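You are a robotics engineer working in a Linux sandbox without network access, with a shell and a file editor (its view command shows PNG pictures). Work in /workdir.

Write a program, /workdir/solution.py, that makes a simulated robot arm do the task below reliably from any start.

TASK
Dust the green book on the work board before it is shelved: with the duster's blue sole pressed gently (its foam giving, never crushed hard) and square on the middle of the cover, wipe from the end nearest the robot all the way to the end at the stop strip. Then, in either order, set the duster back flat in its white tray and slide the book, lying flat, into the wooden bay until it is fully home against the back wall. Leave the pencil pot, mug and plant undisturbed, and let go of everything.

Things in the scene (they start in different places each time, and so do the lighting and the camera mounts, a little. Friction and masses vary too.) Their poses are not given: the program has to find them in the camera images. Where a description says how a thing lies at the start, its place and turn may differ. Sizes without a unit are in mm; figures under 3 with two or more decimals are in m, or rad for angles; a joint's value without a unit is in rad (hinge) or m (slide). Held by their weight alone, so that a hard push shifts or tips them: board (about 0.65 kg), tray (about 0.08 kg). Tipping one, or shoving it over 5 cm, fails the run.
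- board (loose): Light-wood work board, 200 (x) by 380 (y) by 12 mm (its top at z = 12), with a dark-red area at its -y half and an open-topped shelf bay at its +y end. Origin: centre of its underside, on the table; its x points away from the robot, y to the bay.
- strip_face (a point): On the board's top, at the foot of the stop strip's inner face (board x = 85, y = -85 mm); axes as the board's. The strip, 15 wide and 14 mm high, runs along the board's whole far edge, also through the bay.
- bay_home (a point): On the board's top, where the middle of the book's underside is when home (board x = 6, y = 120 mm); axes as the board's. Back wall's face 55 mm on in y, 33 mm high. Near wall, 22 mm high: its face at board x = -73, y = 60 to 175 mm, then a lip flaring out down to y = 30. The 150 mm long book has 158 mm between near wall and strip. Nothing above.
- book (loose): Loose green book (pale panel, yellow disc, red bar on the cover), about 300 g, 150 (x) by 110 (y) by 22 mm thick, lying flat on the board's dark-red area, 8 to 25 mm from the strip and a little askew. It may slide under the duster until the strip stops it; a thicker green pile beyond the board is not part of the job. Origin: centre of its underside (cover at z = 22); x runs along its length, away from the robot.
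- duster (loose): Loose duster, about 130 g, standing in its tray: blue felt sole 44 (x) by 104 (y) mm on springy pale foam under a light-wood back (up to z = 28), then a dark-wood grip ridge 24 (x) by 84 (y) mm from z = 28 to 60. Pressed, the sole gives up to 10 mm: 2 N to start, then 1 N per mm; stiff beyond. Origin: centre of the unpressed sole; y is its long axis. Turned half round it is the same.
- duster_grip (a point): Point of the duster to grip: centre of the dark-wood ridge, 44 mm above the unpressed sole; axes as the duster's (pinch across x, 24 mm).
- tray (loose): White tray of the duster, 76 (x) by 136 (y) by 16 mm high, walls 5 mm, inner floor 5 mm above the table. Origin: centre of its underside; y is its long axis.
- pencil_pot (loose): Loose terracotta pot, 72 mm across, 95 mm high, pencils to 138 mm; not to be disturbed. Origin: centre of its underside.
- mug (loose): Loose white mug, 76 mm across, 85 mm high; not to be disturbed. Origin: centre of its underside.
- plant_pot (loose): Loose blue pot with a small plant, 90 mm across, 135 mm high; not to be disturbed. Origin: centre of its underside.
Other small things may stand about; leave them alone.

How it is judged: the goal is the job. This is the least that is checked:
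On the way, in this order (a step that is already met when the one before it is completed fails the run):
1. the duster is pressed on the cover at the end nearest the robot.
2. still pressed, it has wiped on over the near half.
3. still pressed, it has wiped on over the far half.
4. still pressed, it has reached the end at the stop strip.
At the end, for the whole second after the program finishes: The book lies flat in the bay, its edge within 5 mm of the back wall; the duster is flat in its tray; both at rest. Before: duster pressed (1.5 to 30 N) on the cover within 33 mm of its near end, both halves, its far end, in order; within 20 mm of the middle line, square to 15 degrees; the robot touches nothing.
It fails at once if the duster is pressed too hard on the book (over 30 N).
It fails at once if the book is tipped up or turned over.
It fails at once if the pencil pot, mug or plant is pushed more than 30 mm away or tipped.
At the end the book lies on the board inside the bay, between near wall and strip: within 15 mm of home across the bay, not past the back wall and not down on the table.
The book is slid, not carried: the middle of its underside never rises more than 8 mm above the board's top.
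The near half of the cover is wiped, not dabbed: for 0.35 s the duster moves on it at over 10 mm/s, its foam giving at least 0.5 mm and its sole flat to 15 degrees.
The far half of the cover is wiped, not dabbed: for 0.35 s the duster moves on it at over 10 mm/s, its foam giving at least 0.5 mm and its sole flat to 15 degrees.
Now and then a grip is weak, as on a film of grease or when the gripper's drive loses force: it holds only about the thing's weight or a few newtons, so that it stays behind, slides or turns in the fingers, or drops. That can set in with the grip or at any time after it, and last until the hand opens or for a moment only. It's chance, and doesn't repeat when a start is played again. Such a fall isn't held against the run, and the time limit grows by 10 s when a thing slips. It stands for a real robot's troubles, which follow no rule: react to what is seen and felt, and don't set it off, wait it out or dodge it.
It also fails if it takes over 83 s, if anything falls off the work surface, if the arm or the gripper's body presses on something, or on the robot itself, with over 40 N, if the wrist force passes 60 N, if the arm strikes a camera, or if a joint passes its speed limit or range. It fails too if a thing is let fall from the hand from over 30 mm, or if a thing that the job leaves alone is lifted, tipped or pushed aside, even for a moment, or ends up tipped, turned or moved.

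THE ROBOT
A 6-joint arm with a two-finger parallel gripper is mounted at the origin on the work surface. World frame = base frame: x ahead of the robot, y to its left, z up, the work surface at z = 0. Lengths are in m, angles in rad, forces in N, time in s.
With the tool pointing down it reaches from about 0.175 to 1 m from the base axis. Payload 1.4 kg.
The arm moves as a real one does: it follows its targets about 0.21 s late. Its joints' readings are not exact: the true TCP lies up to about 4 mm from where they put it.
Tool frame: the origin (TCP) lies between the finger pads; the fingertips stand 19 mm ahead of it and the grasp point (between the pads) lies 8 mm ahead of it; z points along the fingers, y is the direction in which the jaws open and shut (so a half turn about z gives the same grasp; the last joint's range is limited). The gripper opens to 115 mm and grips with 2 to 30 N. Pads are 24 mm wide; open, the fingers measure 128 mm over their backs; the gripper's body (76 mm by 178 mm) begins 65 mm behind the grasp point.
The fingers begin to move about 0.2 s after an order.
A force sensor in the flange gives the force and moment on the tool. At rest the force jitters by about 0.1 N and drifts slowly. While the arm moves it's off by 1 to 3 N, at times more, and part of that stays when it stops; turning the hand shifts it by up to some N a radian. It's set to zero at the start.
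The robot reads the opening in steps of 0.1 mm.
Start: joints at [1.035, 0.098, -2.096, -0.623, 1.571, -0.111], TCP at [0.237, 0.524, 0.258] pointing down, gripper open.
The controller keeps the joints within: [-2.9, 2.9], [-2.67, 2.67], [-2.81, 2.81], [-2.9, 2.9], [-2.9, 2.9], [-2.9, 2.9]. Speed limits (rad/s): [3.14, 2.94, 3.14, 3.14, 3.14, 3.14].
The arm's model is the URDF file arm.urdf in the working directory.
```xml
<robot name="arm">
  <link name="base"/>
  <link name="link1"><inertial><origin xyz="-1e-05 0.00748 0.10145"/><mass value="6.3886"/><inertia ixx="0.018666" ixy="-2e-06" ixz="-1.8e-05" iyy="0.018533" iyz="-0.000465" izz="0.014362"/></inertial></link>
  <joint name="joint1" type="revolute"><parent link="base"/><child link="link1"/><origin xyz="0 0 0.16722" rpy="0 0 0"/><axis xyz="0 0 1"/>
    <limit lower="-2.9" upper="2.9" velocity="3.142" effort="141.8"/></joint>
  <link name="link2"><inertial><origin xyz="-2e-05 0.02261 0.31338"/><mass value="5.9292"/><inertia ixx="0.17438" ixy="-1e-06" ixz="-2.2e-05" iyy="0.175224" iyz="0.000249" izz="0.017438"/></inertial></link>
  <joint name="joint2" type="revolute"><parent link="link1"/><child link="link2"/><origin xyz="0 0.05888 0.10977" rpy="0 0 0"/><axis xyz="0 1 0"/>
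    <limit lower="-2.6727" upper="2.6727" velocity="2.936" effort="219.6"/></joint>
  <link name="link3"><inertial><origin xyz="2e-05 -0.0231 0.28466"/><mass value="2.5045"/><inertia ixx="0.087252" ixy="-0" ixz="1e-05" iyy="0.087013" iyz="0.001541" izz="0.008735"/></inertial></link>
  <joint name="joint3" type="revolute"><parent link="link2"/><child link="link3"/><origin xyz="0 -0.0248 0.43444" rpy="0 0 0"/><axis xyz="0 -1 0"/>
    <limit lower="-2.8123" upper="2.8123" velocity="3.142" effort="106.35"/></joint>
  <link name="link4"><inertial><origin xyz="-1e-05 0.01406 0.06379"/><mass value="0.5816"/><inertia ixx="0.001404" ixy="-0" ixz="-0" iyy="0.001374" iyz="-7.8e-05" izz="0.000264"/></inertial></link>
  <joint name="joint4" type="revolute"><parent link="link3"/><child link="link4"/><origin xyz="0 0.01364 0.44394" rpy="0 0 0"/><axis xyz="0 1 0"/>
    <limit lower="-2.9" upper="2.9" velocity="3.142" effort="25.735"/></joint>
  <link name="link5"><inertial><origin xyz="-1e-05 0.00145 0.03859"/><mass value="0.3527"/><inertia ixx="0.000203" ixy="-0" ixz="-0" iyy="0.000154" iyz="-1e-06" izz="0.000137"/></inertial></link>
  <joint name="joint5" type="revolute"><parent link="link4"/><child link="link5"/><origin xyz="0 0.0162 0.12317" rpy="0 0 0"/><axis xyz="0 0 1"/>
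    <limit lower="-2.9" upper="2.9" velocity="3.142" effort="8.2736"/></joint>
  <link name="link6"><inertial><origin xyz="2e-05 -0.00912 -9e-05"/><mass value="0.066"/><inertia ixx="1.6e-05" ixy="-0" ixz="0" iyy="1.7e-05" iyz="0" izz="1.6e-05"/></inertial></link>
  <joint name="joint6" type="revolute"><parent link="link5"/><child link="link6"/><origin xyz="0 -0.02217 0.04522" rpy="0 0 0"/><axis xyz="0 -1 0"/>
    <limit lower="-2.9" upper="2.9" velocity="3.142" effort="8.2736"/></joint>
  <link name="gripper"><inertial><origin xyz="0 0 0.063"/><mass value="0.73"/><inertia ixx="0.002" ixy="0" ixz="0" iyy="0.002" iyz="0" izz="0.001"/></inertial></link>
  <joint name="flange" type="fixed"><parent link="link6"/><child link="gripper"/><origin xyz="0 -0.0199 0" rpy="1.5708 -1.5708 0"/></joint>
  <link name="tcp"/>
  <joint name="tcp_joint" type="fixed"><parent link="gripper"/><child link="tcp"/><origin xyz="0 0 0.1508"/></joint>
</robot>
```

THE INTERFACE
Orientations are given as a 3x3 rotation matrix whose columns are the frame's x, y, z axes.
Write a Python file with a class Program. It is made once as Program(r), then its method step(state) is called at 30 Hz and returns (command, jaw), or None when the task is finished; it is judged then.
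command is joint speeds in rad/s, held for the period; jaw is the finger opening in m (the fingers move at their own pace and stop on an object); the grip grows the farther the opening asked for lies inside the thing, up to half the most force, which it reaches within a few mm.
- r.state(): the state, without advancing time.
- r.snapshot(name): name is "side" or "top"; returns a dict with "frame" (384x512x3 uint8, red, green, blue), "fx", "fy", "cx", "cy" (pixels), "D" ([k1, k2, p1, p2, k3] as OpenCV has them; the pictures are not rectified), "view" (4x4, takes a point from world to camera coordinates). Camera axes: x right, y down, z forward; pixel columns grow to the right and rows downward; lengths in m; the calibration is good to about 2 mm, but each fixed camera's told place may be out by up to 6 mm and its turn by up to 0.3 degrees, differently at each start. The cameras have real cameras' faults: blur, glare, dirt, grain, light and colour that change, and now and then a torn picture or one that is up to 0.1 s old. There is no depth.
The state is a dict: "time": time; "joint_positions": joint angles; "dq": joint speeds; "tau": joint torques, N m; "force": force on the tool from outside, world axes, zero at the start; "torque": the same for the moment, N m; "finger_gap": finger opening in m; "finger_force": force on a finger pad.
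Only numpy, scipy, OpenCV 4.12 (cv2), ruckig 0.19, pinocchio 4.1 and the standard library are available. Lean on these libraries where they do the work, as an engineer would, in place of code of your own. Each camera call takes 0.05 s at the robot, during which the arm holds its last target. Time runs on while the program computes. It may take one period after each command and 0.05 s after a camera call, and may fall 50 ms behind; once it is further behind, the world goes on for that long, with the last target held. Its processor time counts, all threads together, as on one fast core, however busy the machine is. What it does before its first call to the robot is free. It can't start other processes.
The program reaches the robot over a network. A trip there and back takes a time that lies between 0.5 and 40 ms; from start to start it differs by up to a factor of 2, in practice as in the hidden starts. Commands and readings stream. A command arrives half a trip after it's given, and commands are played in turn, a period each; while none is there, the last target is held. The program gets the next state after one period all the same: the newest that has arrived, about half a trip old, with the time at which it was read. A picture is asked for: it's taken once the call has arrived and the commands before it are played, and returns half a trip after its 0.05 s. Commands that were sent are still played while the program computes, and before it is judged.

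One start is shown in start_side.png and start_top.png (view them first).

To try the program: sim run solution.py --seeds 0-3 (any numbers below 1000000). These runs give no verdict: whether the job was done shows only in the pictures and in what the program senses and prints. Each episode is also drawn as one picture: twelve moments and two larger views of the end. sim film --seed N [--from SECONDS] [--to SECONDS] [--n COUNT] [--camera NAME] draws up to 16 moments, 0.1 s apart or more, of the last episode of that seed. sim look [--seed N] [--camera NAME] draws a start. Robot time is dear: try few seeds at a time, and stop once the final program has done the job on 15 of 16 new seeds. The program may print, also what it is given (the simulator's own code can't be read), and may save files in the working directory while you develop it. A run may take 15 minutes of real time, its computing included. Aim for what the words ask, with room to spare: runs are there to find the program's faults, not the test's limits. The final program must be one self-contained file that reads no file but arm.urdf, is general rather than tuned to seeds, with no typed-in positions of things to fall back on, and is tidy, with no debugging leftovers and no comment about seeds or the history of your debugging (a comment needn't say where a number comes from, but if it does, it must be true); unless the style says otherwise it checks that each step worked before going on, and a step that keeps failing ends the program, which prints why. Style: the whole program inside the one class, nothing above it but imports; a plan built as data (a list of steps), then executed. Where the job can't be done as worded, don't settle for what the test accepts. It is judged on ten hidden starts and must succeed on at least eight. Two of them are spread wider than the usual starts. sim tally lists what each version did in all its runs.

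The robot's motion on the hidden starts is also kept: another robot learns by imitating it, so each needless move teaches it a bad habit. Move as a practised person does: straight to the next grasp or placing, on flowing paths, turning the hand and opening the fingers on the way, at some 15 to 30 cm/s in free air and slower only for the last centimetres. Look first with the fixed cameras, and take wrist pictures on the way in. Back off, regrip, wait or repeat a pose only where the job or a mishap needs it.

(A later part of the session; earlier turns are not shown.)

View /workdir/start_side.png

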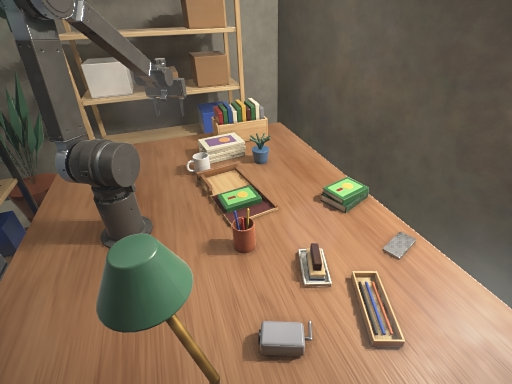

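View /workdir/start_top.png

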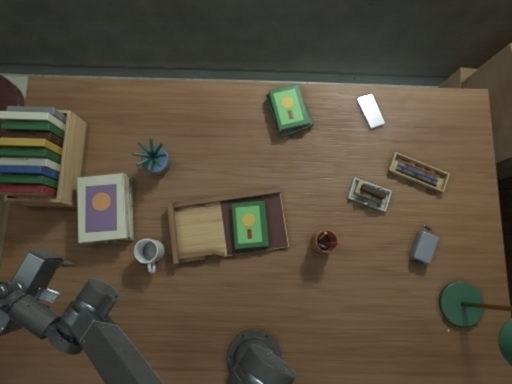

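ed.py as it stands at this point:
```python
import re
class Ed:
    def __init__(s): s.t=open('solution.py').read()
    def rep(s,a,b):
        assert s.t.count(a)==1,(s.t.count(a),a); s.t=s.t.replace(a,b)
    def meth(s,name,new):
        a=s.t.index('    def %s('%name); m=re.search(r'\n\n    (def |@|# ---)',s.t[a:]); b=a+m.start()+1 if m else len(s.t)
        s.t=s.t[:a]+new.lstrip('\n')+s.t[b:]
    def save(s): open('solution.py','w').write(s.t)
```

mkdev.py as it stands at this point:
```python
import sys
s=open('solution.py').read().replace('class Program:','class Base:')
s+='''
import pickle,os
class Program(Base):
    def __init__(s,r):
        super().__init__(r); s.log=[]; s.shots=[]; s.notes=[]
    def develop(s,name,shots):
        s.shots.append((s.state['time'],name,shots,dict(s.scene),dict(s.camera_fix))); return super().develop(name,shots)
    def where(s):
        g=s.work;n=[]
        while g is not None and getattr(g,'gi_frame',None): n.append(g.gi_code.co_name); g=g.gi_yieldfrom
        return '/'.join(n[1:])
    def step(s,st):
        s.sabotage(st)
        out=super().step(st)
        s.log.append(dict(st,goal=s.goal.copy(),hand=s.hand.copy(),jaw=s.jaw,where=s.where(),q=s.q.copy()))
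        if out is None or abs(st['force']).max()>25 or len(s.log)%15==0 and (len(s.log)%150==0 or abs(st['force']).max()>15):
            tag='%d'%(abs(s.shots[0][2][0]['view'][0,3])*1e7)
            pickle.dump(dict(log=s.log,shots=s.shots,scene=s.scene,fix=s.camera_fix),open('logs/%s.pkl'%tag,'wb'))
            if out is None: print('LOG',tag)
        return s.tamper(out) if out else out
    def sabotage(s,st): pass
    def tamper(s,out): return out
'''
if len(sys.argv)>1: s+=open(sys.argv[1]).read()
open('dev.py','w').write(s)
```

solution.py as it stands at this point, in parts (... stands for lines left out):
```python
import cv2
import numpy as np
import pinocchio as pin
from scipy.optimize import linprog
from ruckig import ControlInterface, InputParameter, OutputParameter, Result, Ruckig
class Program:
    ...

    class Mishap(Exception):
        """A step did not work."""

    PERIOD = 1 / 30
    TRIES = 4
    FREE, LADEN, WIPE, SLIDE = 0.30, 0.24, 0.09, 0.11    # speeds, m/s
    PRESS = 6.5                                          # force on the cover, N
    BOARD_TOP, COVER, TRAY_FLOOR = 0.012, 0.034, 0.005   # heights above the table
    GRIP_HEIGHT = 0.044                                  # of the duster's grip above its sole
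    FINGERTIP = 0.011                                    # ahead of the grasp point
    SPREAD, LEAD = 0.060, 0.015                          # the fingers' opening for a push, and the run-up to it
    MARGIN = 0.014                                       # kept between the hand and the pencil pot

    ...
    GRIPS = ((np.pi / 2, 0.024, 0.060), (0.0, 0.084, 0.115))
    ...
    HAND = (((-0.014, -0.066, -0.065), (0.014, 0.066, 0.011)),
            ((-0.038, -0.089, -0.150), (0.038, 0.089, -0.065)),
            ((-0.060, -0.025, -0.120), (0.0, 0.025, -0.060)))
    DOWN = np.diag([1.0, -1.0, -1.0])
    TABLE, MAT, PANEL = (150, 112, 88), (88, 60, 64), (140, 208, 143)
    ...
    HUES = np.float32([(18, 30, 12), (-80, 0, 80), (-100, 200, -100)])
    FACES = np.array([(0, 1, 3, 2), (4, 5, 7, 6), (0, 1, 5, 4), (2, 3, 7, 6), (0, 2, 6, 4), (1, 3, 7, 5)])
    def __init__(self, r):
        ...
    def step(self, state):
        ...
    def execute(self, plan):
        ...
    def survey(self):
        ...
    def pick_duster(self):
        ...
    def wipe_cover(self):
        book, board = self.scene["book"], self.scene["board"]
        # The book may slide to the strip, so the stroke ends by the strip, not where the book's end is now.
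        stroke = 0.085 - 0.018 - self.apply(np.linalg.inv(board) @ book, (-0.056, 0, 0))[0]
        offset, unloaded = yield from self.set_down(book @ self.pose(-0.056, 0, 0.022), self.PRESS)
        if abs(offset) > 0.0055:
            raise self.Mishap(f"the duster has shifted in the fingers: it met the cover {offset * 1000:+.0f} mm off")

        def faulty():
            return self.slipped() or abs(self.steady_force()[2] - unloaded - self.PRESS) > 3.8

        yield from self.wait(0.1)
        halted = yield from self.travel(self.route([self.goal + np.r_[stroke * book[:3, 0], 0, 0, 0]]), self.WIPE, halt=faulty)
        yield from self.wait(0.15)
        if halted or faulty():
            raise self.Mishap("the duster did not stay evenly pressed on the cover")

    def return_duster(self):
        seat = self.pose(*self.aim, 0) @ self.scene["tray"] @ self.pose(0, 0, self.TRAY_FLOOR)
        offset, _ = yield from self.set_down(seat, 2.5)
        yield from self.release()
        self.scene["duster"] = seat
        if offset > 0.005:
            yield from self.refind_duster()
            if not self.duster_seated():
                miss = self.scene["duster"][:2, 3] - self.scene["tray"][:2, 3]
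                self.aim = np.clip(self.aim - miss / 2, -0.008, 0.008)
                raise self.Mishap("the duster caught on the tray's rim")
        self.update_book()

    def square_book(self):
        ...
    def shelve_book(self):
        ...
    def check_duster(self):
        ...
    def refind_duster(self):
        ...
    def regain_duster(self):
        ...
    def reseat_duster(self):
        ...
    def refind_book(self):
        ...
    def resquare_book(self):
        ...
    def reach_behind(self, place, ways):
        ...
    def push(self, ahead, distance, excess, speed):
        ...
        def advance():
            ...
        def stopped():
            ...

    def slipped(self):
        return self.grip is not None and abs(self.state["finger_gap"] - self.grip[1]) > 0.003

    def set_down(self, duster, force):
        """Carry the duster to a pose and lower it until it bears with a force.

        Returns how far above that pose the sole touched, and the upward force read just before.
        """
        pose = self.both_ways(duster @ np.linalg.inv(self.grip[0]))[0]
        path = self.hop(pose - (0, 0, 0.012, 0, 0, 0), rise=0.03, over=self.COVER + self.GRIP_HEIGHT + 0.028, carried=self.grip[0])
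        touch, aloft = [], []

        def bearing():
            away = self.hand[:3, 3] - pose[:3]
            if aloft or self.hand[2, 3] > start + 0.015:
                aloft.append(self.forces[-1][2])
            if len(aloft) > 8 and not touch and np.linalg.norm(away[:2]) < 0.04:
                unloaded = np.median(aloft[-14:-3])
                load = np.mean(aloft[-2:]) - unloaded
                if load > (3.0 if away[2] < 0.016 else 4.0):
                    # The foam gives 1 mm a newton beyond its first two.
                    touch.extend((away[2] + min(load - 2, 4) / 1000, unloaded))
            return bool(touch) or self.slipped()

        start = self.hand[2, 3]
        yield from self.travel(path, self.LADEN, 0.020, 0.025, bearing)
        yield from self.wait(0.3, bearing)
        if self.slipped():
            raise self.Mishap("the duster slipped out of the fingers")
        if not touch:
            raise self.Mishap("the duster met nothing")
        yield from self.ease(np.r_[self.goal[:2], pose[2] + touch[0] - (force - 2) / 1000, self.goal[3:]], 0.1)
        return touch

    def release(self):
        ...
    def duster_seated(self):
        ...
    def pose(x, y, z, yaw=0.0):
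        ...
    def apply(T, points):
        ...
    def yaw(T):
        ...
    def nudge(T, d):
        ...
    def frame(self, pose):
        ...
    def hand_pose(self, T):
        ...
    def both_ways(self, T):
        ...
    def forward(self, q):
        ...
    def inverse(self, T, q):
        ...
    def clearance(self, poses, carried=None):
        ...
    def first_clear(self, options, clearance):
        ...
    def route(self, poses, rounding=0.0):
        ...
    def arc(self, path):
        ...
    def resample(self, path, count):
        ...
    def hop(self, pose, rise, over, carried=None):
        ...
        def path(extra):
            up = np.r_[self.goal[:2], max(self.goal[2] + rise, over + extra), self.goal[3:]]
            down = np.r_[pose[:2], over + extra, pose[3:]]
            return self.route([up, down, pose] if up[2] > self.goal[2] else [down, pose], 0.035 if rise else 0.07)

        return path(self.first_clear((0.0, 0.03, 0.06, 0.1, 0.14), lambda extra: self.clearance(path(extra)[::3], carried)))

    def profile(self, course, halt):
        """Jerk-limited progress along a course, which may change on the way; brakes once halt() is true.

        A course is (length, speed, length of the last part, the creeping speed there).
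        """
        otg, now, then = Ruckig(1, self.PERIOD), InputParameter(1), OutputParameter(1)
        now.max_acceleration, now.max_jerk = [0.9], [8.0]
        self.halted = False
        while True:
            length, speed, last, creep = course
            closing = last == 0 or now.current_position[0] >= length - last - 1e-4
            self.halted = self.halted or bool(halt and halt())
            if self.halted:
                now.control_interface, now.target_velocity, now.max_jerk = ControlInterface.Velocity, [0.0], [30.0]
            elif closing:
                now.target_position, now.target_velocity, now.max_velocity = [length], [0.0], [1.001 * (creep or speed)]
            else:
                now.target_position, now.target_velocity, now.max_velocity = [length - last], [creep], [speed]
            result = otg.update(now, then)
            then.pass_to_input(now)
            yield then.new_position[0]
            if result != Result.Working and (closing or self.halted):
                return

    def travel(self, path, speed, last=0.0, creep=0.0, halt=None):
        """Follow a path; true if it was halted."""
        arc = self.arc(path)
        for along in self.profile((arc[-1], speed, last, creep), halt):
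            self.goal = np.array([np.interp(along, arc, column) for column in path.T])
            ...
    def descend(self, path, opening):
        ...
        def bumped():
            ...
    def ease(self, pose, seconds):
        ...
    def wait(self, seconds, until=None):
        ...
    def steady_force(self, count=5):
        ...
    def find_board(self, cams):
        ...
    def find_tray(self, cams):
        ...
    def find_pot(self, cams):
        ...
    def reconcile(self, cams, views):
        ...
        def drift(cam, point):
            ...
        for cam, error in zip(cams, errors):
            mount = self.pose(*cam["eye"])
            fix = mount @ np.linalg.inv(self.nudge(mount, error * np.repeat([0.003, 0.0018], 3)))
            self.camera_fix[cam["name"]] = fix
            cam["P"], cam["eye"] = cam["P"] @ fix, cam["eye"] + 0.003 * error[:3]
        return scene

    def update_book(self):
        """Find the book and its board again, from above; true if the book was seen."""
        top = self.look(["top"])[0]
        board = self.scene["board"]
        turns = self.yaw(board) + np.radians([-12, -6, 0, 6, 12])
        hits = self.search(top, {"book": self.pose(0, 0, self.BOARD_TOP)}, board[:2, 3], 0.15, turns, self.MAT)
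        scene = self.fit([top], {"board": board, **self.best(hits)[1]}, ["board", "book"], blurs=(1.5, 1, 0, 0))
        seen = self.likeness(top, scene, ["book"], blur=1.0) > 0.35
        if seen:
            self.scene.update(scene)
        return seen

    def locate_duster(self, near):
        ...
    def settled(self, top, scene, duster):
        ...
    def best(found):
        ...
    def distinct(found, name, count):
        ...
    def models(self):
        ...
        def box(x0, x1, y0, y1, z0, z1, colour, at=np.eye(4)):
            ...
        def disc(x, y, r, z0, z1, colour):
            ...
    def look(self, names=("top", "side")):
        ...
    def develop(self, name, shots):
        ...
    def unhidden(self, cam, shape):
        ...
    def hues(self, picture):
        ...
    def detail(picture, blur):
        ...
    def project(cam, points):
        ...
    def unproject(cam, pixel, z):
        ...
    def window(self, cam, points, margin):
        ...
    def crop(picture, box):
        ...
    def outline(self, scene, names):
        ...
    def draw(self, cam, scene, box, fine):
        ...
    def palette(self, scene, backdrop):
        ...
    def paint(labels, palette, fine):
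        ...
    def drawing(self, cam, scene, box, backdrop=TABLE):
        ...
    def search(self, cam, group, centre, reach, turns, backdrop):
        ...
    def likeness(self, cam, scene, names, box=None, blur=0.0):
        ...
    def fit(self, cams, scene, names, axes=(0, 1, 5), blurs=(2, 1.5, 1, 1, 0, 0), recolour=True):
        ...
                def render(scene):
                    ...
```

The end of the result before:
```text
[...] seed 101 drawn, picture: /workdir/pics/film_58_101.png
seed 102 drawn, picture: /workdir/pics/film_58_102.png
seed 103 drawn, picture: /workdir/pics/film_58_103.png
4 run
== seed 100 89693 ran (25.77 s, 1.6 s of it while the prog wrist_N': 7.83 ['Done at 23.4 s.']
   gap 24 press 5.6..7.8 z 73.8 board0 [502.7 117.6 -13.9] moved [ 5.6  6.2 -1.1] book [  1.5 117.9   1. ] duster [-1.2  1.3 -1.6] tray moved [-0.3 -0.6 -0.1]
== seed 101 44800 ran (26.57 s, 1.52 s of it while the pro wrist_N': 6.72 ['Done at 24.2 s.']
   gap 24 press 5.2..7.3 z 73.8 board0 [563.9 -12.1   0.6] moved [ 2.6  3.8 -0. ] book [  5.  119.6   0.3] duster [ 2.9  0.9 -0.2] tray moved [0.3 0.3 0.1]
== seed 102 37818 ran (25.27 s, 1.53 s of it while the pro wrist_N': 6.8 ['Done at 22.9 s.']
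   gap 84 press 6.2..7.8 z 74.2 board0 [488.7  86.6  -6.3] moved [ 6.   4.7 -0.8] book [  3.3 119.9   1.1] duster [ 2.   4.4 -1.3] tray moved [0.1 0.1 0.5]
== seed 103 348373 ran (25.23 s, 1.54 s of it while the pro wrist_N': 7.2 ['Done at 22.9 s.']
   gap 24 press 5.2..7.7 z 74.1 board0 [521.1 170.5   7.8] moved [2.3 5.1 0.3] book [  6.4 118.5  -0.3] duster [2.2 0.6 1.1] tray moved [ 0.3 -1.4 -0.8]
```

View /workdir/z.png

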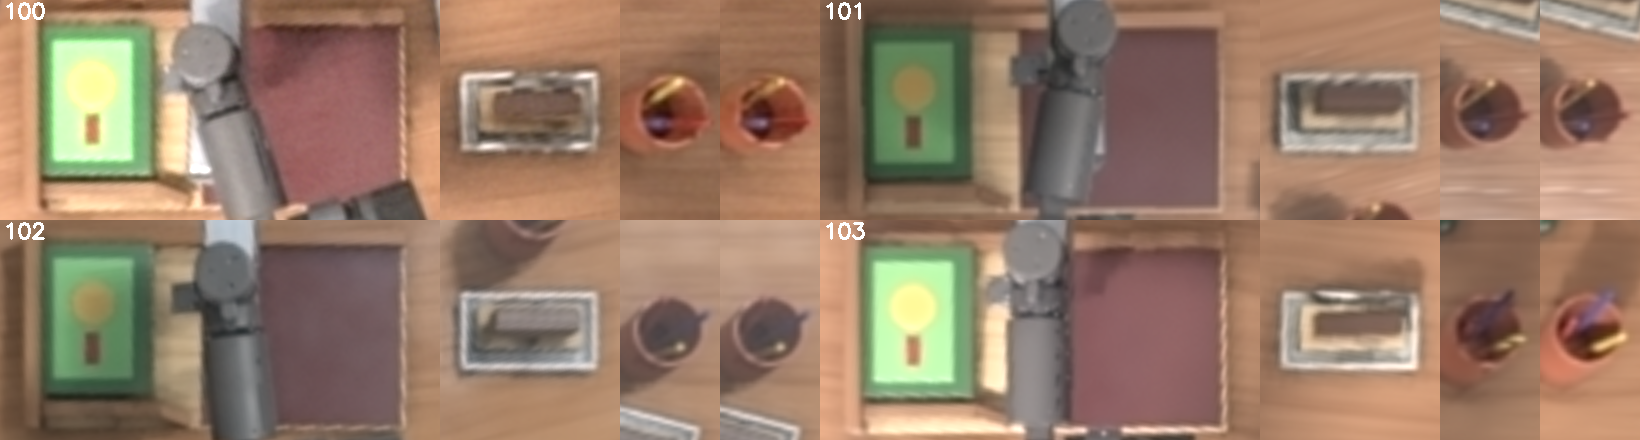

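```bash
cd /workdir; cat > pushes.py <<'E'
import pickle,sys
from solution import *
np.set_printoptions(suppress=True,linewidth=250,precision=1)
for tag in sys.argv[1:]:
    d=pickle.load(open('logs/%s.pkl'%tag,'rb'));L=d['log'];B=d['shots'][2][3]['board'];P=Program(None)
    print(tag,'book0',(np.linalg.inv(B)@d['shots'][2][3]['book'])[:2,3]*1e3,np.degrees(P.yaw(np.linalg.inv(B)@d['shots'][2][3]['book'])).round(1))
    for nm,a,st in(('square_book/push',0,2),('shelve_book/push',1,3)):
        I=[i for i,l in enumerate(L) if l['where'].startswith(nm)]
        if not I: continue
        D=np.array([np.cross((0,0,1),l['torque'])/.165@B[:3,:3] for l in L]);D-=np.median(D[I[0]-4:I[0]],0);fz=np.mean([l['force'][2] for l in L[I[0]-5:I[0]]])
        I=[i for i in I if -D[i,a]>.3];I=list(range(I[0]-1,I[-1]+1,st))
        H=np.array([P.apply(np.linalg.inv(B),L[i]['hand'][:3,3]) for i in I])*1e3
        for n,v in(('pos',H[:,a]),('side',H[:,1-a]),('z',H[:,2]),('load',-D[I,a]),('lat',D[I,1-a]),('fz',[L[i]['force'][2]-fz for i in I])): print('%5s'%n,' '.join('%6.1f'%x for x in v))
        print()
E
python3 pushes.py 89693 37818 44800
```

View /workdir/pics/film_58_102.png

```text
89693 book0 [-10.5 -37. ] 3.8
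  pos  -98.0  -95.2  -92.1  -88.8  -85.7  -83.3  -82.2  -81.9  -81.4  -80.5  -79.3  -77.8  -76.6  -75.7  -74.7  -73.4
 side  -41.5  -41.6  -41.8  -41.9  -41.9  -41.8  -41.8  -41.8  -41.8  -41.8  -41.7  -41.6  -41.5  -41.6  -41.7  -41.7
    z   31.1   30.9   31.0   31.0   31.1   31.2   31.3   31.2   31.2   31.3   31.5   31.8   32.0   32.0   32.2   32.4
 load    0.0    2.8    2.7    2.3    1.5    1.0    1.1    1.7    2.0    1.4    1.2    1.1    2.6    3.1    2.9    2.8
  lat    0.0    1.2    1.1    0.8    0.4    0.0    0.1    0.5    0.6    0.2    0.1    0.1    1.0   -0.2   -0.5   -0.6
   fz   -0.4    2.6    2.5    1.4    0.4   -1.0   -1.4   -0.3    0.3   -1.2   -1.1   -0.6   -1.2   -1.2   -1.7   -2.2

  pos -102.5  -98.0  -93.4  -90.7  -88.1  -82.1  -73.0  -62.5  -51.8  -40.9  -30.0  -19.1   -8.2    2.8   13.8   24.8   35.6   44.9   50.8   53.9   56.2   58.2   60.0   61.9
 side   12.6   12.4   12.3   12.0   11.6   11.7   12.2   12.4   12.4   12.4   12.5   12.6   12.8   12.9   13.0   13.2   13.3   13.5   13.5   13.1   13.0   13.1   13.3   13.3
    z   31.2   31.1   31.2   31.3   31.3   31.8   32.3   32.6   32.6   32.8   33.0   33.2   33.4   33.6   33.8   34.0   34.2   34.5   34.7   34.8   35.0   35.3   35.5   35.7
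 load   -0.0    2.7    1.4    1.5    1.7    1.9    1.6    1.5    1.5    1.5    1.5    1.5    1.5    1.5    1.5    1.5    1.4    1.3    1.3    1.4    1.5    1.5    2.8    2.6
  lat    0.1   -1.5   -0.6   -0.5   -0.7   -0.7   -0.7   -0.6   -0.5   -0.6   -0.6   -0.5   -0.6   -0.5   -0.5   -0.6   -0.5   -0.7   -0.4   -0.5   -0.5   -0.5    0.5    0.6
   fz   -0.6    1.1   -0.8   -0.9   -1.3   -1.6   -1.7   -1.6   -1.2   -1.6   -2.1   -1.8   -1.5   -1.4   -1.6   -2.0   -2.2   -2.1   -2.0   -1.7   -1.6   -1.8   -1.8   -1.8

37818 book0 [-10.  -49.3] 0.6
  pos -100.2  -97.3  -94.3  -91.2  -88.1  -85.8  -84.8  -84.7  -84.6  -83.9  -82.7  -81.3  -80.0  -78.9  -78.2  -77.6  -77.2
 side  -49.4  -49.4  -49.5  -49.6  -49.7  -49.8  -49.8  -49.9  -49.9  -50.0  -50.0  -50.0  -50.0  -50.0  -50.0  -50.0  -50.0
    z   31.2   31.0   30.9   31.0   31.0   31.2   31.3   31.2   31.0   31.0   31.1   31.3   31.6   31.7   31.8   32.0   32.2
 load    0.0    1.5    1.6    1.4    0.8    0.7    0.8    0.9    1.6    1.2    0.9    0.9    0.8    1.6    2.0    2.1    2.0
  lat    0.0   -0.2    0.1    0.0    0.0    0.1    0.1    0.3    0.1    0.0    0.0   -0.0   -0.0    0.3   -0.4   -0.5   -0.5
   fz   -0.0    1.0    1.4    0.6   -1.4   -1.1   -0.7    0.7    1.0    0.1   -1.2   -0.9   -1.0   -1.8   -2.2   -2.3   -2.2

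  pos -122.2 -117.3 -112.3 -106.4  -98.3  -88.4  -77.8  -67.0  -56.1  -45.1  -34.2  -23.3  -12.3   -1.3    9.7   20.7   30.6   37.3   41.1   43.5   45.5   47.5   49.4   51.1   52.9
 side   10.7   10.7   10.6   10.5   10.4   10.3   10.5   10.7   10.7   10.7   10.8   10.8   10.9   10.9   11.0   11.0   11.2   11.2   11.0   10.8   10.9   11.0   11.0   11.0   11.0
    z   31.1   31.1   31.1   31.1   31.2   31.4   31.8   32.0   32.1   32.3   32.5   32.7   32.9   33.1   33.3   33.5   33.7   33.9   34.1   34.2   34.5   34.7   34.9   35.1   35.2
 load   -0.0    1.3    1.2    1.2    1.0    0.8    0.8    0.8    0.8    0.8    0.8    0.8    0.8    0.8    0.8    0.8    0.6    0.7    0.7    0.8    0.8    0.8    0.8    2.1    2.1
  lat   -0.1   -0.7   -0.2    0.2    0.1   -0.0   -0.0   -0.0   -0.0   -0.0   -0.0   -0.0   -0.1   -0.1   -0.0   -0.1   -0.0   -0.0   -0.0   -0.1   -0.0   -0.1   -0.0    0.5    0.5
   fz   -1.1   -0.3    0.2    0.4   -0.6   -1.1   -0.5   -0.6   -1.5   -1.0   -0.9   -1.4   -1.0   -1.3   -0.9   -1.7   -1.5   -1.3   -1.1   -1.1   -1.1   -1.6   -1.3   -2.2   -1.4

44800 book0 [-11.6 -88.6] -0.6
  pos  -99.6  -96.8  -93.7  -90.6  -87.6  -85.5  -84.7  -84.5  -84.2  -83.3  -81.9  -80.4  -79.2  -78.0  -76.9  -76.0  -75.5
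 side  -88.8  -88.9  -88.9  -88.7  -88.7  -88.8  -88.9  -88.8  -88.7  -88.7  -88.9  -89.0  -89.0  -89.0  -88.9  -88.9  -88.9
    z   31.1   31.0   31.0   31.0   31.0   31.1   31.2   31.1   31.2   31.4   31.8   32.1   32.3   32.4   32.4   32.5   32.5
 load    0.2    2.3    2.1    2.1    1.3    0.9    1.1    1.5    1.4    1.3    1.1    1.3    1.3    1.2    1.3    2.1    2.1
  lat    0.1   -1.1   -1.0   -0.1   -0.1   -0.0   -0.1   -0.4   -0.2    0.0    0.1   -0.0    0.0    0.0    0.0    0.2   -0.2
   fz   -0.5    1.0    1.4    0.9   -0.5   -1.0   -1.0    0.3   -1.0   -1.1   -1.2   -1.4   -1.8   -1.4   -1.1   -0.9   -1.8

  pos -155.7 -150.9 -145.9 -140.0 -131.7 -121.7 -110.9 -100.1  -89.2  -78.2  -67.3  -56.3  -45.4  -34.4  -23.4  -12.4   -1.4    9.6   20.6   31.1   39.1   43.7   46.4   48.5   50.4   52.4   54.0   55.8
 side   10.8   10.8   10.9   10.9   10.9   10.9   10.9   10.8   10.8   10.7   10.6   10.5   10.5   10.4   10.3   10.2   10.2   10.1   10.1   10.0    9.8    9.5    9.3    9.2    9.4    9.5    9.6    9.5
    z   30.2   30.6   31.0   31.2   31.4   31.7   31.9   32.2   32.3   32.5   32.7   32.9   33.1   33.3   33.5   33.7   33.9   34.1   34.3   34.6   34.8   34.8   34.9   35.0   35.3   35.6   35.9   35.9
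 load   -0.0    1.1    1.2    1.3    1.4    1.1    1.0    1.0    0.9    1.1    1.1    1.1    1.1    0.9    1.1    0.9    1.1    1.1    1.1    0.8    0.8    1.1    1.0    1.2    1.1    1.1    2.1    2.3
  lat    0.0   -0.1   -0.2   -0.2   -0.2   -0.0    0.1   -0.0    0.1    0.0    0.0    0.0   -0.1    0.0   -0.0    0.0   -0.0    0.0    0.0    0.1    0.1   -0.0    0.0   -0.0   -0.1    0.0    0.5    0.3
   fz   -0.4   -1.0   -1.5   -1.9   -0.9   -1.0   -1.8   -1.1   -2.2   -1.5   -1.4   -1.3   -1.9   -1.9   -1.1   -1.9   -1.0   -0.1   -0.8   -0.5   -1.3   -0.8   -1.4   -0.8   -1.2   -1.2   -2.0   -2.2
```

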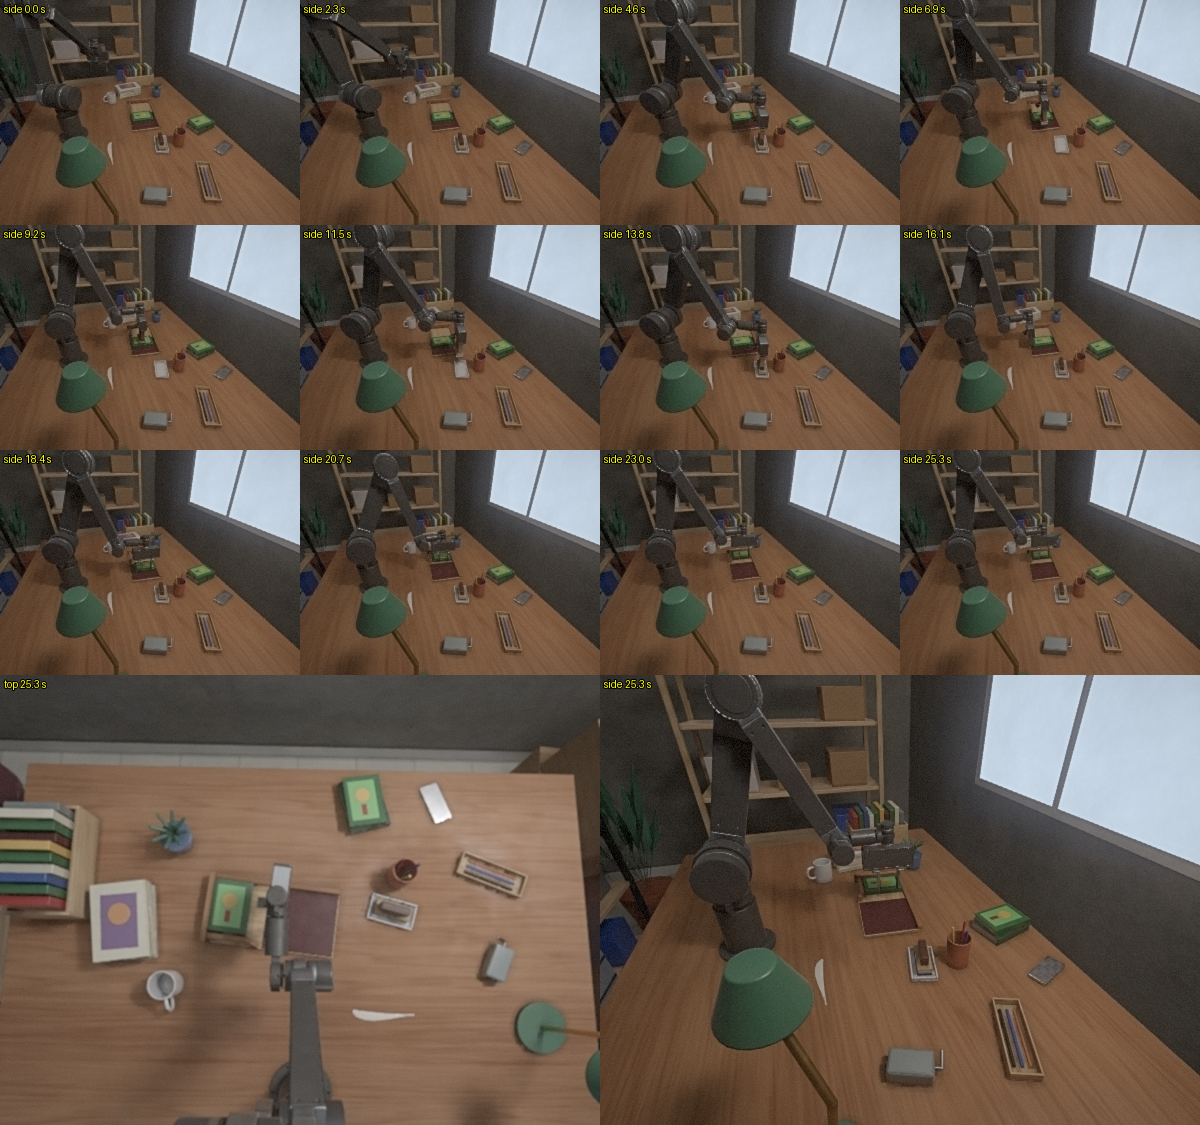

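```bash
cd /workdir; cat > wipes.py <<'E'
import pickle,sys
from solution import *
for tag in sys.argv[1:]:
    d=pickle.load(open('logs/%s.pkl'%tag,'rb'));L=d['log'];B=d['shots'][2][3]['board'];P=Program(None)
    f=lambda T:np.r_[T[:2,3]*1000,np.degrees(P.yaw(T))].round(1)
    P.camera_fix=d['fix'];t,n,sh,sc,_=d['shots'][2];P.state=[l for l in L if l['time']>=t][0];P.scene=dict(sc);P.look=lambda *a:[P.develop(n,sh)];P.update_book()
    print(tag,'board moved',f(np.linalg.inv(B)@P.scene['board']),'book moved',f(np.linalg.inv(sc['book'])@P.scene['book']))
    I=[i for i,l in enumerate(L) if l['where']=='wipe_cover/travel'];i0=I[0]
    D=np.array([np.cross((0,0,1),l['torque'])/.203@B[:3,:3] for l in L]);D-=np.median(D[i0-30:i0-16],0);F=np.array([l['force'][2] for l in L]);F-=np.median(F[i0-30:i0-16])
    I=list(range(i0-18,I[-1]+5,3));F=np.convolve(F,np.ones(3)/3,'same')
    for n,v in(('z',[L[i]['hand'][2,3]*1e3 for i in I]),('drag',-D[I,0]),('lat',D[I,1]),('fz',F[I])): print('%5s'%n,' '.join('%5.1f'%x for x in v))
E
python3 wipes.py 89693 37818 44800 348373 78552
```

```text
89693 board moved [ 4.2 -0.7 -1.1] book moved [-0.1 -0.3  0. ]
    z  84.7  82.4  79.9  77.4  75.0  72.7  72.2  73.1  73.7  73.8  74.3  74.4  74.4  74.3  74.3  74.3  74.3  74.3  74.4  74.4  74.4  74.4  74.4  74.4  74.5
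 drag  -0.1  -0.1  -0.1   1.1   1.7   1.4   1.3   1.6   1.5   3.3   3.0   2.9   3.0   3.0   3.0   3.0   3.0   3.1   3.1   3.1   3.1   3.1   3.1   3.0   3.1
  lat  -0.1  -0.1  -0.1  -1.4  -2.2  -2.6  -2.5  -2.7  -2.6  -1.1  -0.6  -0.5  -0.4  -0.5  -0.4  -0.4  -0.5  -0.5  -0.4  -0.4  -0.4  -0.5  -0.5  -0.5  -0.5
   fz   0.1   0.6   0.2   3.4   6.3   7.9   8.2   7.6   7.1   6.2   5.8   6.7   6.8   5.9   6.2   5.4   6.9   5.8   6.1   6.4   6.3   6.7   6.5   5.8   6.2
37818 board moved [ 0.6  0.3 -0.3] book moved [ 0.3 -0.2 -0.2]
    z  85.6  83.3  81.0  78.4  76.0  73.7  73.1  73.7  74.2  74.3  74.7  74.9  74.8  74.7  74.7  74.7  74.7  74.7  74.8  74.8  74.8  74.8  74.8  74.8  74.8
 drag  -0.0  -0.1  -0.1   0.3   1.6   1.2   0.7   1.5   1.5   2.6   2.4   2.4   2.4   2.4   2.4   2.4   2.5   2.5   2.4   2.4   2.5   2.5   2.5   2.5   2.6
  lat  -0.1  -0.1  -0.1  -0.9  -1.5  -2.2  -2.2  -2.2  -2.2  -0.5  -0.4  -0.4  -0.4  -0.3  -0.4  -0.3  -0.4  -0.4  -0.4  -0.3  -0.4  -0.4  -0.4  -0.4  -0.4
   fz   0.1   0.2   0.6   2.3   5.0   7.4   8.2   7.4   6.9   6.4   6.5   5.9   6.6   7.0   6.8   6.1   7.1   6.4   6.5   6.4   7.1   6.7   6.4   6.6   6.1
44800 board moved [-0.2  0.1  0.4] book moved [ 0.5 -0.1  0.4]
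    z  85.0  82.6  80.2  77.8  75.5  73.4  72.9  73.4  73.8  74.1  74.5  74.5  74.4  74.3  74.3  74.3  74.3  74.3  74.3  74.3  74.3  74.3  74.3  74.4  74.4
 drag  -0.1  -0.0  -0.1   1.1   2.2   2.2   2.1   2.4   2.5   2.8   2.7   2.6   2.6   2.6   2.6   2.6   2.6   2.7   2.6   2.7   2.7   2.7   2.7   2.8   2.9
  lat  -0.1  -0.1  -0.1  -0.4  -0.4  -1.0  -1.0  -0.7  -1.5  -0.2  -0.0   0.1  -0.0   0.0   0.0   0.1   0.0  -0.0   0.0  -0.1  -0.0  -0.0  -0.0  -0.0  -0.0
   fz   0.1   0.0   0.5   2.3   4.9   6.7   7.6   7.0   6.6   6.0   6.0   6.0   5.8   5.5   5.3   5.6   6.1   6.3   6.8   7.1   6.4   6.3   5.7   5.9   6.4
348373 board moved [ 0.9 -0.5 -0.4] book moved [-0.  0.  0.]
    z  84.8  82.7  80.3  77.8  75.4  73.2  72.7  73.5  74.2  74.7  75.2  75.1  74.8  74.6  74.6  74.7  74.7  74.7  74.7  74.7  74.7  74.7  74.7  74.8  74.8
 drag  -0.0   0.0  -0.1   1.2   1.9   1.9   2.8   2.8   2.4   2.5   2.4   2.4   2.4   2.4   2.4   2.5   2.5   2.5   2.4   2.5   2.5   2.4   2.6   2.7   2.6
  lat  -0.2  -0.1  -0.1  -0.6  -0.8  -1.2  -1.1  -1.2  -0.8  -0.3  -0.2  -0.2  -0.2  -0.3  -0.3  -0.4  -0.2  -0.2  -0.3  -0.1  -0.2  -0.2  -0.3  -0.3  -0.1
   fz   0.0   0.1   0.2   3.0   5.7   7.6   8.1   7.5   6.6   6.0   6.2   5.5   5.5   6.1   5.7   6.4   6.8   5.5   6.0   6.2   5.4   5.3   6.0   6.4   6.5
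78552 board moved [ 0.5 -0.   0.1] book moved [-0.2 -0.3 -0.4]
    z  84.1  81.6  79.0  76.6  74.1  71.8  71.2  71.9  72.4  72.2  72.7  73.0  72.8  72.6  72.6  72.7  72.8  72.8  72.8  72.8  72.8  72.8  72.8  72.8  72.8
 drag  -0.0  -0.1  -0.1   1.1   1.3   0.5  -0.4   0.9   0.6   2.6   2.5   2.4   2.4   2.4   2.5   2.4   2.5   2.4   2.4   2.5   2.5   2.5   2.5   2.6   2.7
  lat  -0.1  -0.0  -0.1  -0.0  -0.5  -0.9  -1.1  -0.9  -1.3  -0.1   0.1   0.1   0.1   0.1   0.1   0.1   0.1   0.1   0.1   0.1   0.1   0.1   0.1   0.1   0.1
   fz   0.1   0.4   0.4   3.3   4.4   6.0   6.8   6.2   5.5   5.5   5.0   5.1   5.2   5.2   5.4   5.5   5.5   5.6   5.9   5.6   5.9   5.5   5.9   5.2   5.5
```

```bash
cd /workdir; python3 - <<'E'
from ed import Ed
e=Ed()
e.rep("PRESS = 6.5","PRESS = 5.5")
a=e.t.index("        def faulty():");b=e.t.index("    def return_duster")
e.t=e.t[:a]+'''        heading, loads, drags = book[:3, 0], [], []

        def faulty():
            loads.append(self.steady_force()[2] - unloaded)
            drags.append((free_drag - self.drags[-1]) @ heading)
            let_up = len(drags) > 20 and max(drags[-4:]) < 0.6 * np.median(drags[10:-4])
            return self.slipped() or let_up or loads[-1] > self.PRESS + 5

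        yield from self.wait(0.1)
        halted = yield from self.travel(self.route([self.goal + np.r_[stroke * heading, 0, 0, 0]]), self.WIPE, halt=faulty)
        yield from self.wait(0.15)
        if halted or self.slipped() or min(np.mean(half) for half in np.array_split(loads, 2)) < 3.2:
            raise self.Mishap("the duster did not stay evenly pressed on the cover")

'''+e.t[b:]
e.rep("        offset, unloaded = yield from self.set_down(book","        offset, unloaded, free_drag = yield from self.set_down(book")
e.rep("offset, _ = yield","offset, _, _ = yield")
e.rep("touch.extend((away[2] + min(load - 2, 4) / 1000, unloaded))","touch.extend((away[2] + min(load - 2, 4) / 1000, unloaded, np.median(self.drags[-14:-3], 0)))")
e.rep("and the upward force read just before.","and the upward force and the drag read just before.")
e.meth('profile','''
    def profile(self, course, halt):
        """Jerk-limited progress along a course, which may change on the way; brakes once halt() is true.

        A course is (length, speed, length of the last part, the creeping speed there).
        """
        otg, now, then = Ruckig(1, self.PERIOD), InputParameter(1), OutputParameter(1)
        now.max_acceleration, now.max_jerk = [0.9], [8.0]
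        self.halted = creeping = False
        while True:
            length, speed, last, creep = course
            along, rate = now.current_position[0], now.current_velocity[0]
            braking = (rate + creep) / 2 * (max(rate - creep, 0) / 0.9 + 0.11)
            creeping = last > 0 and (creeping or along + braking >= length - last)
            now.target_position, now.max_velocity = [length], [creep if creeping else speed]
            self.halted = self.halted or bool(halt and halt())
            if self.halted:
                now.control_interface, now.max_jerk = ControlInterface.Velocity, [30.0]
            result = otg.update(now, then)
            then.pass_to_input(now)
            yield then.new_position[0]
            if result != Result.Working:
                return
''')
e.rep('''    def update_book(self):
        """Find the book and its board again, from above; true if the book was seen."""''','''    def update_book(self, doubt=0.0):
        """Find the book and its board again, from above; true if the book was seen.

        A board that seems to have moved by less than `doubt` is taken to have stayed.
        """''')
e.rep('''        if seen:
            self.scene.update(scene)''','''        if np.linalg.norm(scene["board"][:2, 3] - board[:2, 3]) < doubt:
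            del scene["board"]
        if seen:
            self.scene.update(scene)''')
e.rep('''tray's rim")
        self.update_book()''','''tray's rim")
        self.update_book(doubt=0.007)''')
e.save()
E
python3 - <<'E'
from solution import *
P=Program(None)
for c in([.35,.3,.012,.07],[.35,.24,.02,.025],[.22,.11,.015,.018],[.04,.04,.01,.018],[.1,.3,.012,.07]):
    s=np.array(list(P.profile(c,None)));v=np.diff(s)*30;print(len(s)/30,np.round((c[0]-s[1:])*1e3)[-34::2],np.round(v*1e3)[-34::2])
E
cat > drop.py <<'E'
    def sabotage(s,st):
        if not hasattr(s,'when'):
            s.when=None;s.until=-1;s.t0=None
        if s.when is None and s.shots:
            s.when=WHEN[int(abs(s.shots[0][2][0]['view'][0,3])*1e7)%len(WHEN)]
        if s.when and s.until<0 and s.where().startswith(s.when[0]):
            s.t0=s.t0 or st['time']
            if st['time']>=s.t0+s.when[1]: s.until=st['time']+.3; print('DROP',s.when,st['time'])
    def tamper(s,out):
        return (out[0],min(out[1]+.017,.115)) if s.state['time']<s.until else out
WHEN=[('wipe_cover/set_down',t) for t in(.3,.5,.7,.9,1.1)]+[('return_duster/set_down',t) for t in(.5,.7,.9,1.1)]
E
python3 mkdev.py drop.py; sim run dev.py --seeds 104-109 > out.txt; cat out.txt; python3 summ.py out.txt
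```

View /workdir/z.png

```text
1.8666666666666667 [187. 167. 147. 127. 107.  87.  67.  48.  33.  21.  14.  10.   9.   7.
   4.   1.   0.] [300. 300. 300. 300. 300. 300. 299. 272. 216. 156.  96.  42.  20.  34.
  53.  38.   5.]
2.6666666666666665 [25. 18. 15. 15. 16. 17. 16. 14. 12. 11.  9.  7.  6.  4.  2.  1.  0.] [156.  96.  36. -12. -24.  -2.  24.  25.  25.  25.  25.  25.  25.  25.
  25.  24.   5.]
3.2 [15. 17. 16. 15. 14. 13. 11. 10.  9.  8.  7.  5.  4.  3.  2.  1.  0.] [-12. -14.  12.  18.  18.  18.  18.  18.  18.  18.  18.  18.  18.  18.
  18.  18.   5.]
1.6 [23. 20. 17. 15. 12. 11. 11. 10.  9.  8.  7.  6.  4.  3.  2.  1.  0.] [40. 40. 40. 40. 39. 13. -4. 12. 18. 18. 18. 18. 18. 18. 18. 18.  8.]
0.8 [100.  97.  90.  80.  65.  49.  32.  18.   8.   2.   0.  -0.] [ 10.  54. 114. 174. 229. 253. 241. 194. 134.  74.  21.   0.]
seed 104: ran (36.03 s, 2.23 s of it while the program computed)
  peaks (forces smoothed over 0.04 s; joint_speed as a share of its limit): {'wrist_N': 6.77, 'joint_speed': 0.51}
  printed:
    DROP ('return_duster/set_down', 0.9) 12.8583
    13.5 s, set the duster in its tray: the duster slipped out of the fingers
    [0.18, 0.21, 0.2, 1.65, 0.54, 0.29, 0.4, 0.17, 0.08]
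    [1.46, -0.15, 1.46, 0.15, 0.25, 0.62, 0.14, 0.26, 0.21]
    Done at 33.7 s.
    LOG 150982
seed 105: ran (33.41 s, 2.0 s of it while the program computed)
  peaks (forces smoothed over 0.04 s; joint_speed as a share of its limit): {'wrist_N': 5.21, 'joint_speed': 0.53}
  printed:
    DROP ('wipe_cover/set_down', 0.3) 6.1167
    6.8 s, wipe the cover: the duster slipped out of the fingers
    [1.16, 1.18, -0.04, 0.11, 0.16, 0.06, 0.21, 0.1, 0.26]
    [1.3, 0.62, 1.29, 0.23, -0.0, 0.49, 0.3, 0.44, 0.19]
    Done at 31.0 s.
    LOG 477882
seed 106: ran (29.08 s, 2.84 s of it while the program computed)
  peaks (forces smoothed over 0.04 s; joint_speed as a share of its limit): {'wrist_N': 2.61, 'joint_speed': 0.53}
  printed:
    DROP ('wipe_cover/set_down', 0.9) 7.0
    7.6 s, wipe the cover: the duster slipped out of the fingers
    [0.11, 1.31, 0.42, 0.75, 0.33, 0.29, 0.25, 0.47, 0.31]
    14.8 s, wipe the cover: the duster has shifted in the fingers: it met the cover +7 mm off
    [0.1, 0.63, 0.45, 0.68, 0.97, 0.47, 0.59, 0.46, 0.5]
    21.7 s, wipe the cover: the fingers missed the ridge
    [0.1, 0.58, 0.67, 0.96, 0.18, 0.55, 0.5, 0.47, 0.62]
    27.8 s, wipe the cover: the fingers missed the ridge
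    Giving up: could not wipe the cover in 4 tries.
    LOG 11460
seed 107: stopped at 20.37 s: the arm or the gripper's body pressed on something with over 40 N (arm forearm on table_c0) (20.37 s, 2.07 s of it while the program computed)
  peaks (forces smoothed over 0.04 s; joint_speed as a share of its limit): {'wrist_N': 5.95, 'joint_speed': 0.56}
  printed:
    DROP ('return_duster/set_down', 0.9) 13.15
    13.8 s, set the duster in its tray: the duster slipped out of the fingers
    [0.07, -0.19, 0.19, 0.13, 0.03, 0.1, 0.21, 0.35, -0.2]
    15.9 s, set the duster in its tray: the duster is not to be seen
    [0.05, 0.56, -0.22, -0.13, 0.03, 0.67, 0.28, -0.07, 0.33]
seed 108: ran (25.4 s, 2.84 s of it while the program computed)
  peaks (forces smoothed over 0.04 s; joint_speed as a share of its limit): {'wrist_N': 6.86, 'joint_speed': 0.27}
  printed:
    DROP ('return_duster/set_down', 1.1) 12.1583
    12.8 s, set the duster in its tray: the duster slipped out of the fingers
    [0.28, 0.05, 0.29, 0.03, 0.01, 0.16, 0.11, 0.1, 0.07]
    14.9 s, set the duster in its tray: the duster is not to be seen
    [0.41, 0.27, -0.1, -0.01, 0.3, 0.0, 0.15, 0.23, -0.03]
    21.3 s, set the duster in its tray: the fingers missed the ridge
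    [0.38, 0.01, 0.03, 0.38, 0.19, 0.01, 0.02, 0.35, 0.15]
    23.1 s, set the duster in its tray: the duster is not to be seen
    Giving up: could not set the duster in its tray in 4 tries.
    LOG 503081
seed 109: ran (36.91 s, 3.4 s of it while the program computed)
  peaks (forces smoothed over 0.04 s; joint_speed as a share of its limit): {'wrist_N': 6.08, 'joint_speed': 0.52}
  printed:
    DROP ('wipe_cover/set_down', 1.1) 6.6167
    7.2 s, wipe the cover: the duster slipped out of the fingers
    [0.25, 0.12, -0.09, 0.24, 0.31, 0.12, 0.07, 0.17, 0.2]
    9.2 s, wipe the cover: the duster is not to be seen
    [0.24, 0.14, -0.01, 0.01, 0.12, 0.31, 0.12, 0.24, 0.3]
    11.8 s, wipe the cover: the duster is not to be seen
    [0.26, 0.19, 0.03, 0.81, 0.36, 0.3, 0.26, 0.04, 0.25]
    [1.19, 0.29, 1.19, 0.27, -0.09, 0.23, 0.48, 0.19, 0.23]
    Done at 34.5 s.
    LOG 237199
seed 104 drawn, picture: /workdir/pics/film_64_104.png
seed 105 drawn, picture: /workdir/pics/film_64_105.png
seed 106 drawn, picture: /workdir/pics/film_64_106.png
seed 107 drawn, picture: /workdir/pics/film_64_107.png
seed 108 drawn, picture: /workdir/pics/film_64_108.png
seed 109 drawn, picture: /workdir/pics/film_64_109.png
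6 run
== seed 104 150982 ran (36.03 s, 2.23 s of it while the pro wrist_N': 6.77 ['13.5 s, set the duster in its tray: the duster slipped out of the fingers', 'Done at 33.7 s.']
   gap 84 press 4.8..7.2 z 74.6 board0 [466.5 165.4 -10.8] moved [ 3.3  5.  -1.1] book [  2.1 116.6   0.4] duster [-4.4  0.  -0.4] tray moved [-1.1 -0.3 -0.3]
== seed 105 477882 ran (33.41 s, 2.0 s of it while the prog wrist_N': 5.21 ['6.8 s, wipe the cover: the duster slipped out of the fingers', 'Done at 31.0 s.']
   gap 24 press 3.3..5.7 z 77.4 board0 [570.1 185.9   0.7] moved [-1.7  5.4  1.1] book [ 20.2 115.8  -2.4] duster [-1.2 -3.3  1.6] tray moved [ 6.1 -3.2 -1.4]
== seed 106 11460 ran (29.08 s, 2.84 s of it while the pro wrist_N': 2.61 ['7.6 s, wipe the cover: the duster slipped out of the fingers', '14.8 s, wipe the cover: the duster has shifted in the fingers: it met the cover +7 mm off', '21.7 s, wipe the cover: the fingers missed the ridge', '27.8 s, wipe the cover: the fingers missed the ridge', 'Giving up: could not wipe the cover in 4 tries.']
board0 [484.5 115.7  -2.4] moved [ 0.  0. -0.] book [ -9.2 -57.7  -2.5] duster [-201.2  272.4   62.2] tray moved [ 0.1 -0.8  0.1]
107 NO LOG stopped at 20.37 s: the arm or the gripper's body pressed on something with over 40 N (arm forearm on table_c0) (20.37 s, 2.07 s of it while the program computed)
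  peaks (forces smoothed over 0.04 s; joint_speed as a share of its limit): {'wrist_N': 5.95, 'joint_speed': 0.56}
  printed:
    DROP ('return_duster/set_down', 0.9) 13.15
    13.8 s, set the duster in its tray: the duster slipped out of the fingers
    [0.07, -0.19, 0.19, 0.13, 0.03, 0.1, 0.21, 0.35, -0.2]
    15.9 s, set the duster in its tray: the duster is not to be seen
    [0.05, 0.56, -0.22, -0.13, 0.03, 0.67, 0.28, -0.07, 0.33]
== seed 108 503081 ran (25.4 s, 2.84 s of it while the prog wrist_N': 6.86 ['12.8 s, set the duster in its tray: the duster slipped out of the fingers', '14.9 s, set the duster in its tray: the duster is not to be seen', '21.3 s, set the duster in its tray: the fingers missed the ridge', '23.1 s, set the duster in its tray: the duster is not to be seen', 'Giving up: could not set the duster in its tray in 4 tries.']
   gap 24 press 4.6..6.9 z 74.7 board0 [447.4  84.6   0.2] moved [ 0.  0. -0.] book [ -11.9 -117.8   -2.7] duster [ -7.6 -13.4  -0. ] tray moved [-0.7 -1.9 -0.9]
== seed 109 237199 ran (36.91 s, 3.4 s of it while the prog wrist_N': 6.08 ['7.2 s, wipe the cover: the duster slipped out of the fingers', '9.2 s, wipe the cover: the duster is not to be seen', '11.8 s, wipe the cover: the duster is not to be seen', 'Done at 34.5 s.']
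   gap 24 press 4.2..6.5 z 73.7 board0 [473.  109.5  -6.3] moved [ 3.2  5.1 -0.2] book [  3.2 117.3   0.2] duster [ 4.   2.5 -0.1] tray moved [ 0.3  0.3 -0.2]
```

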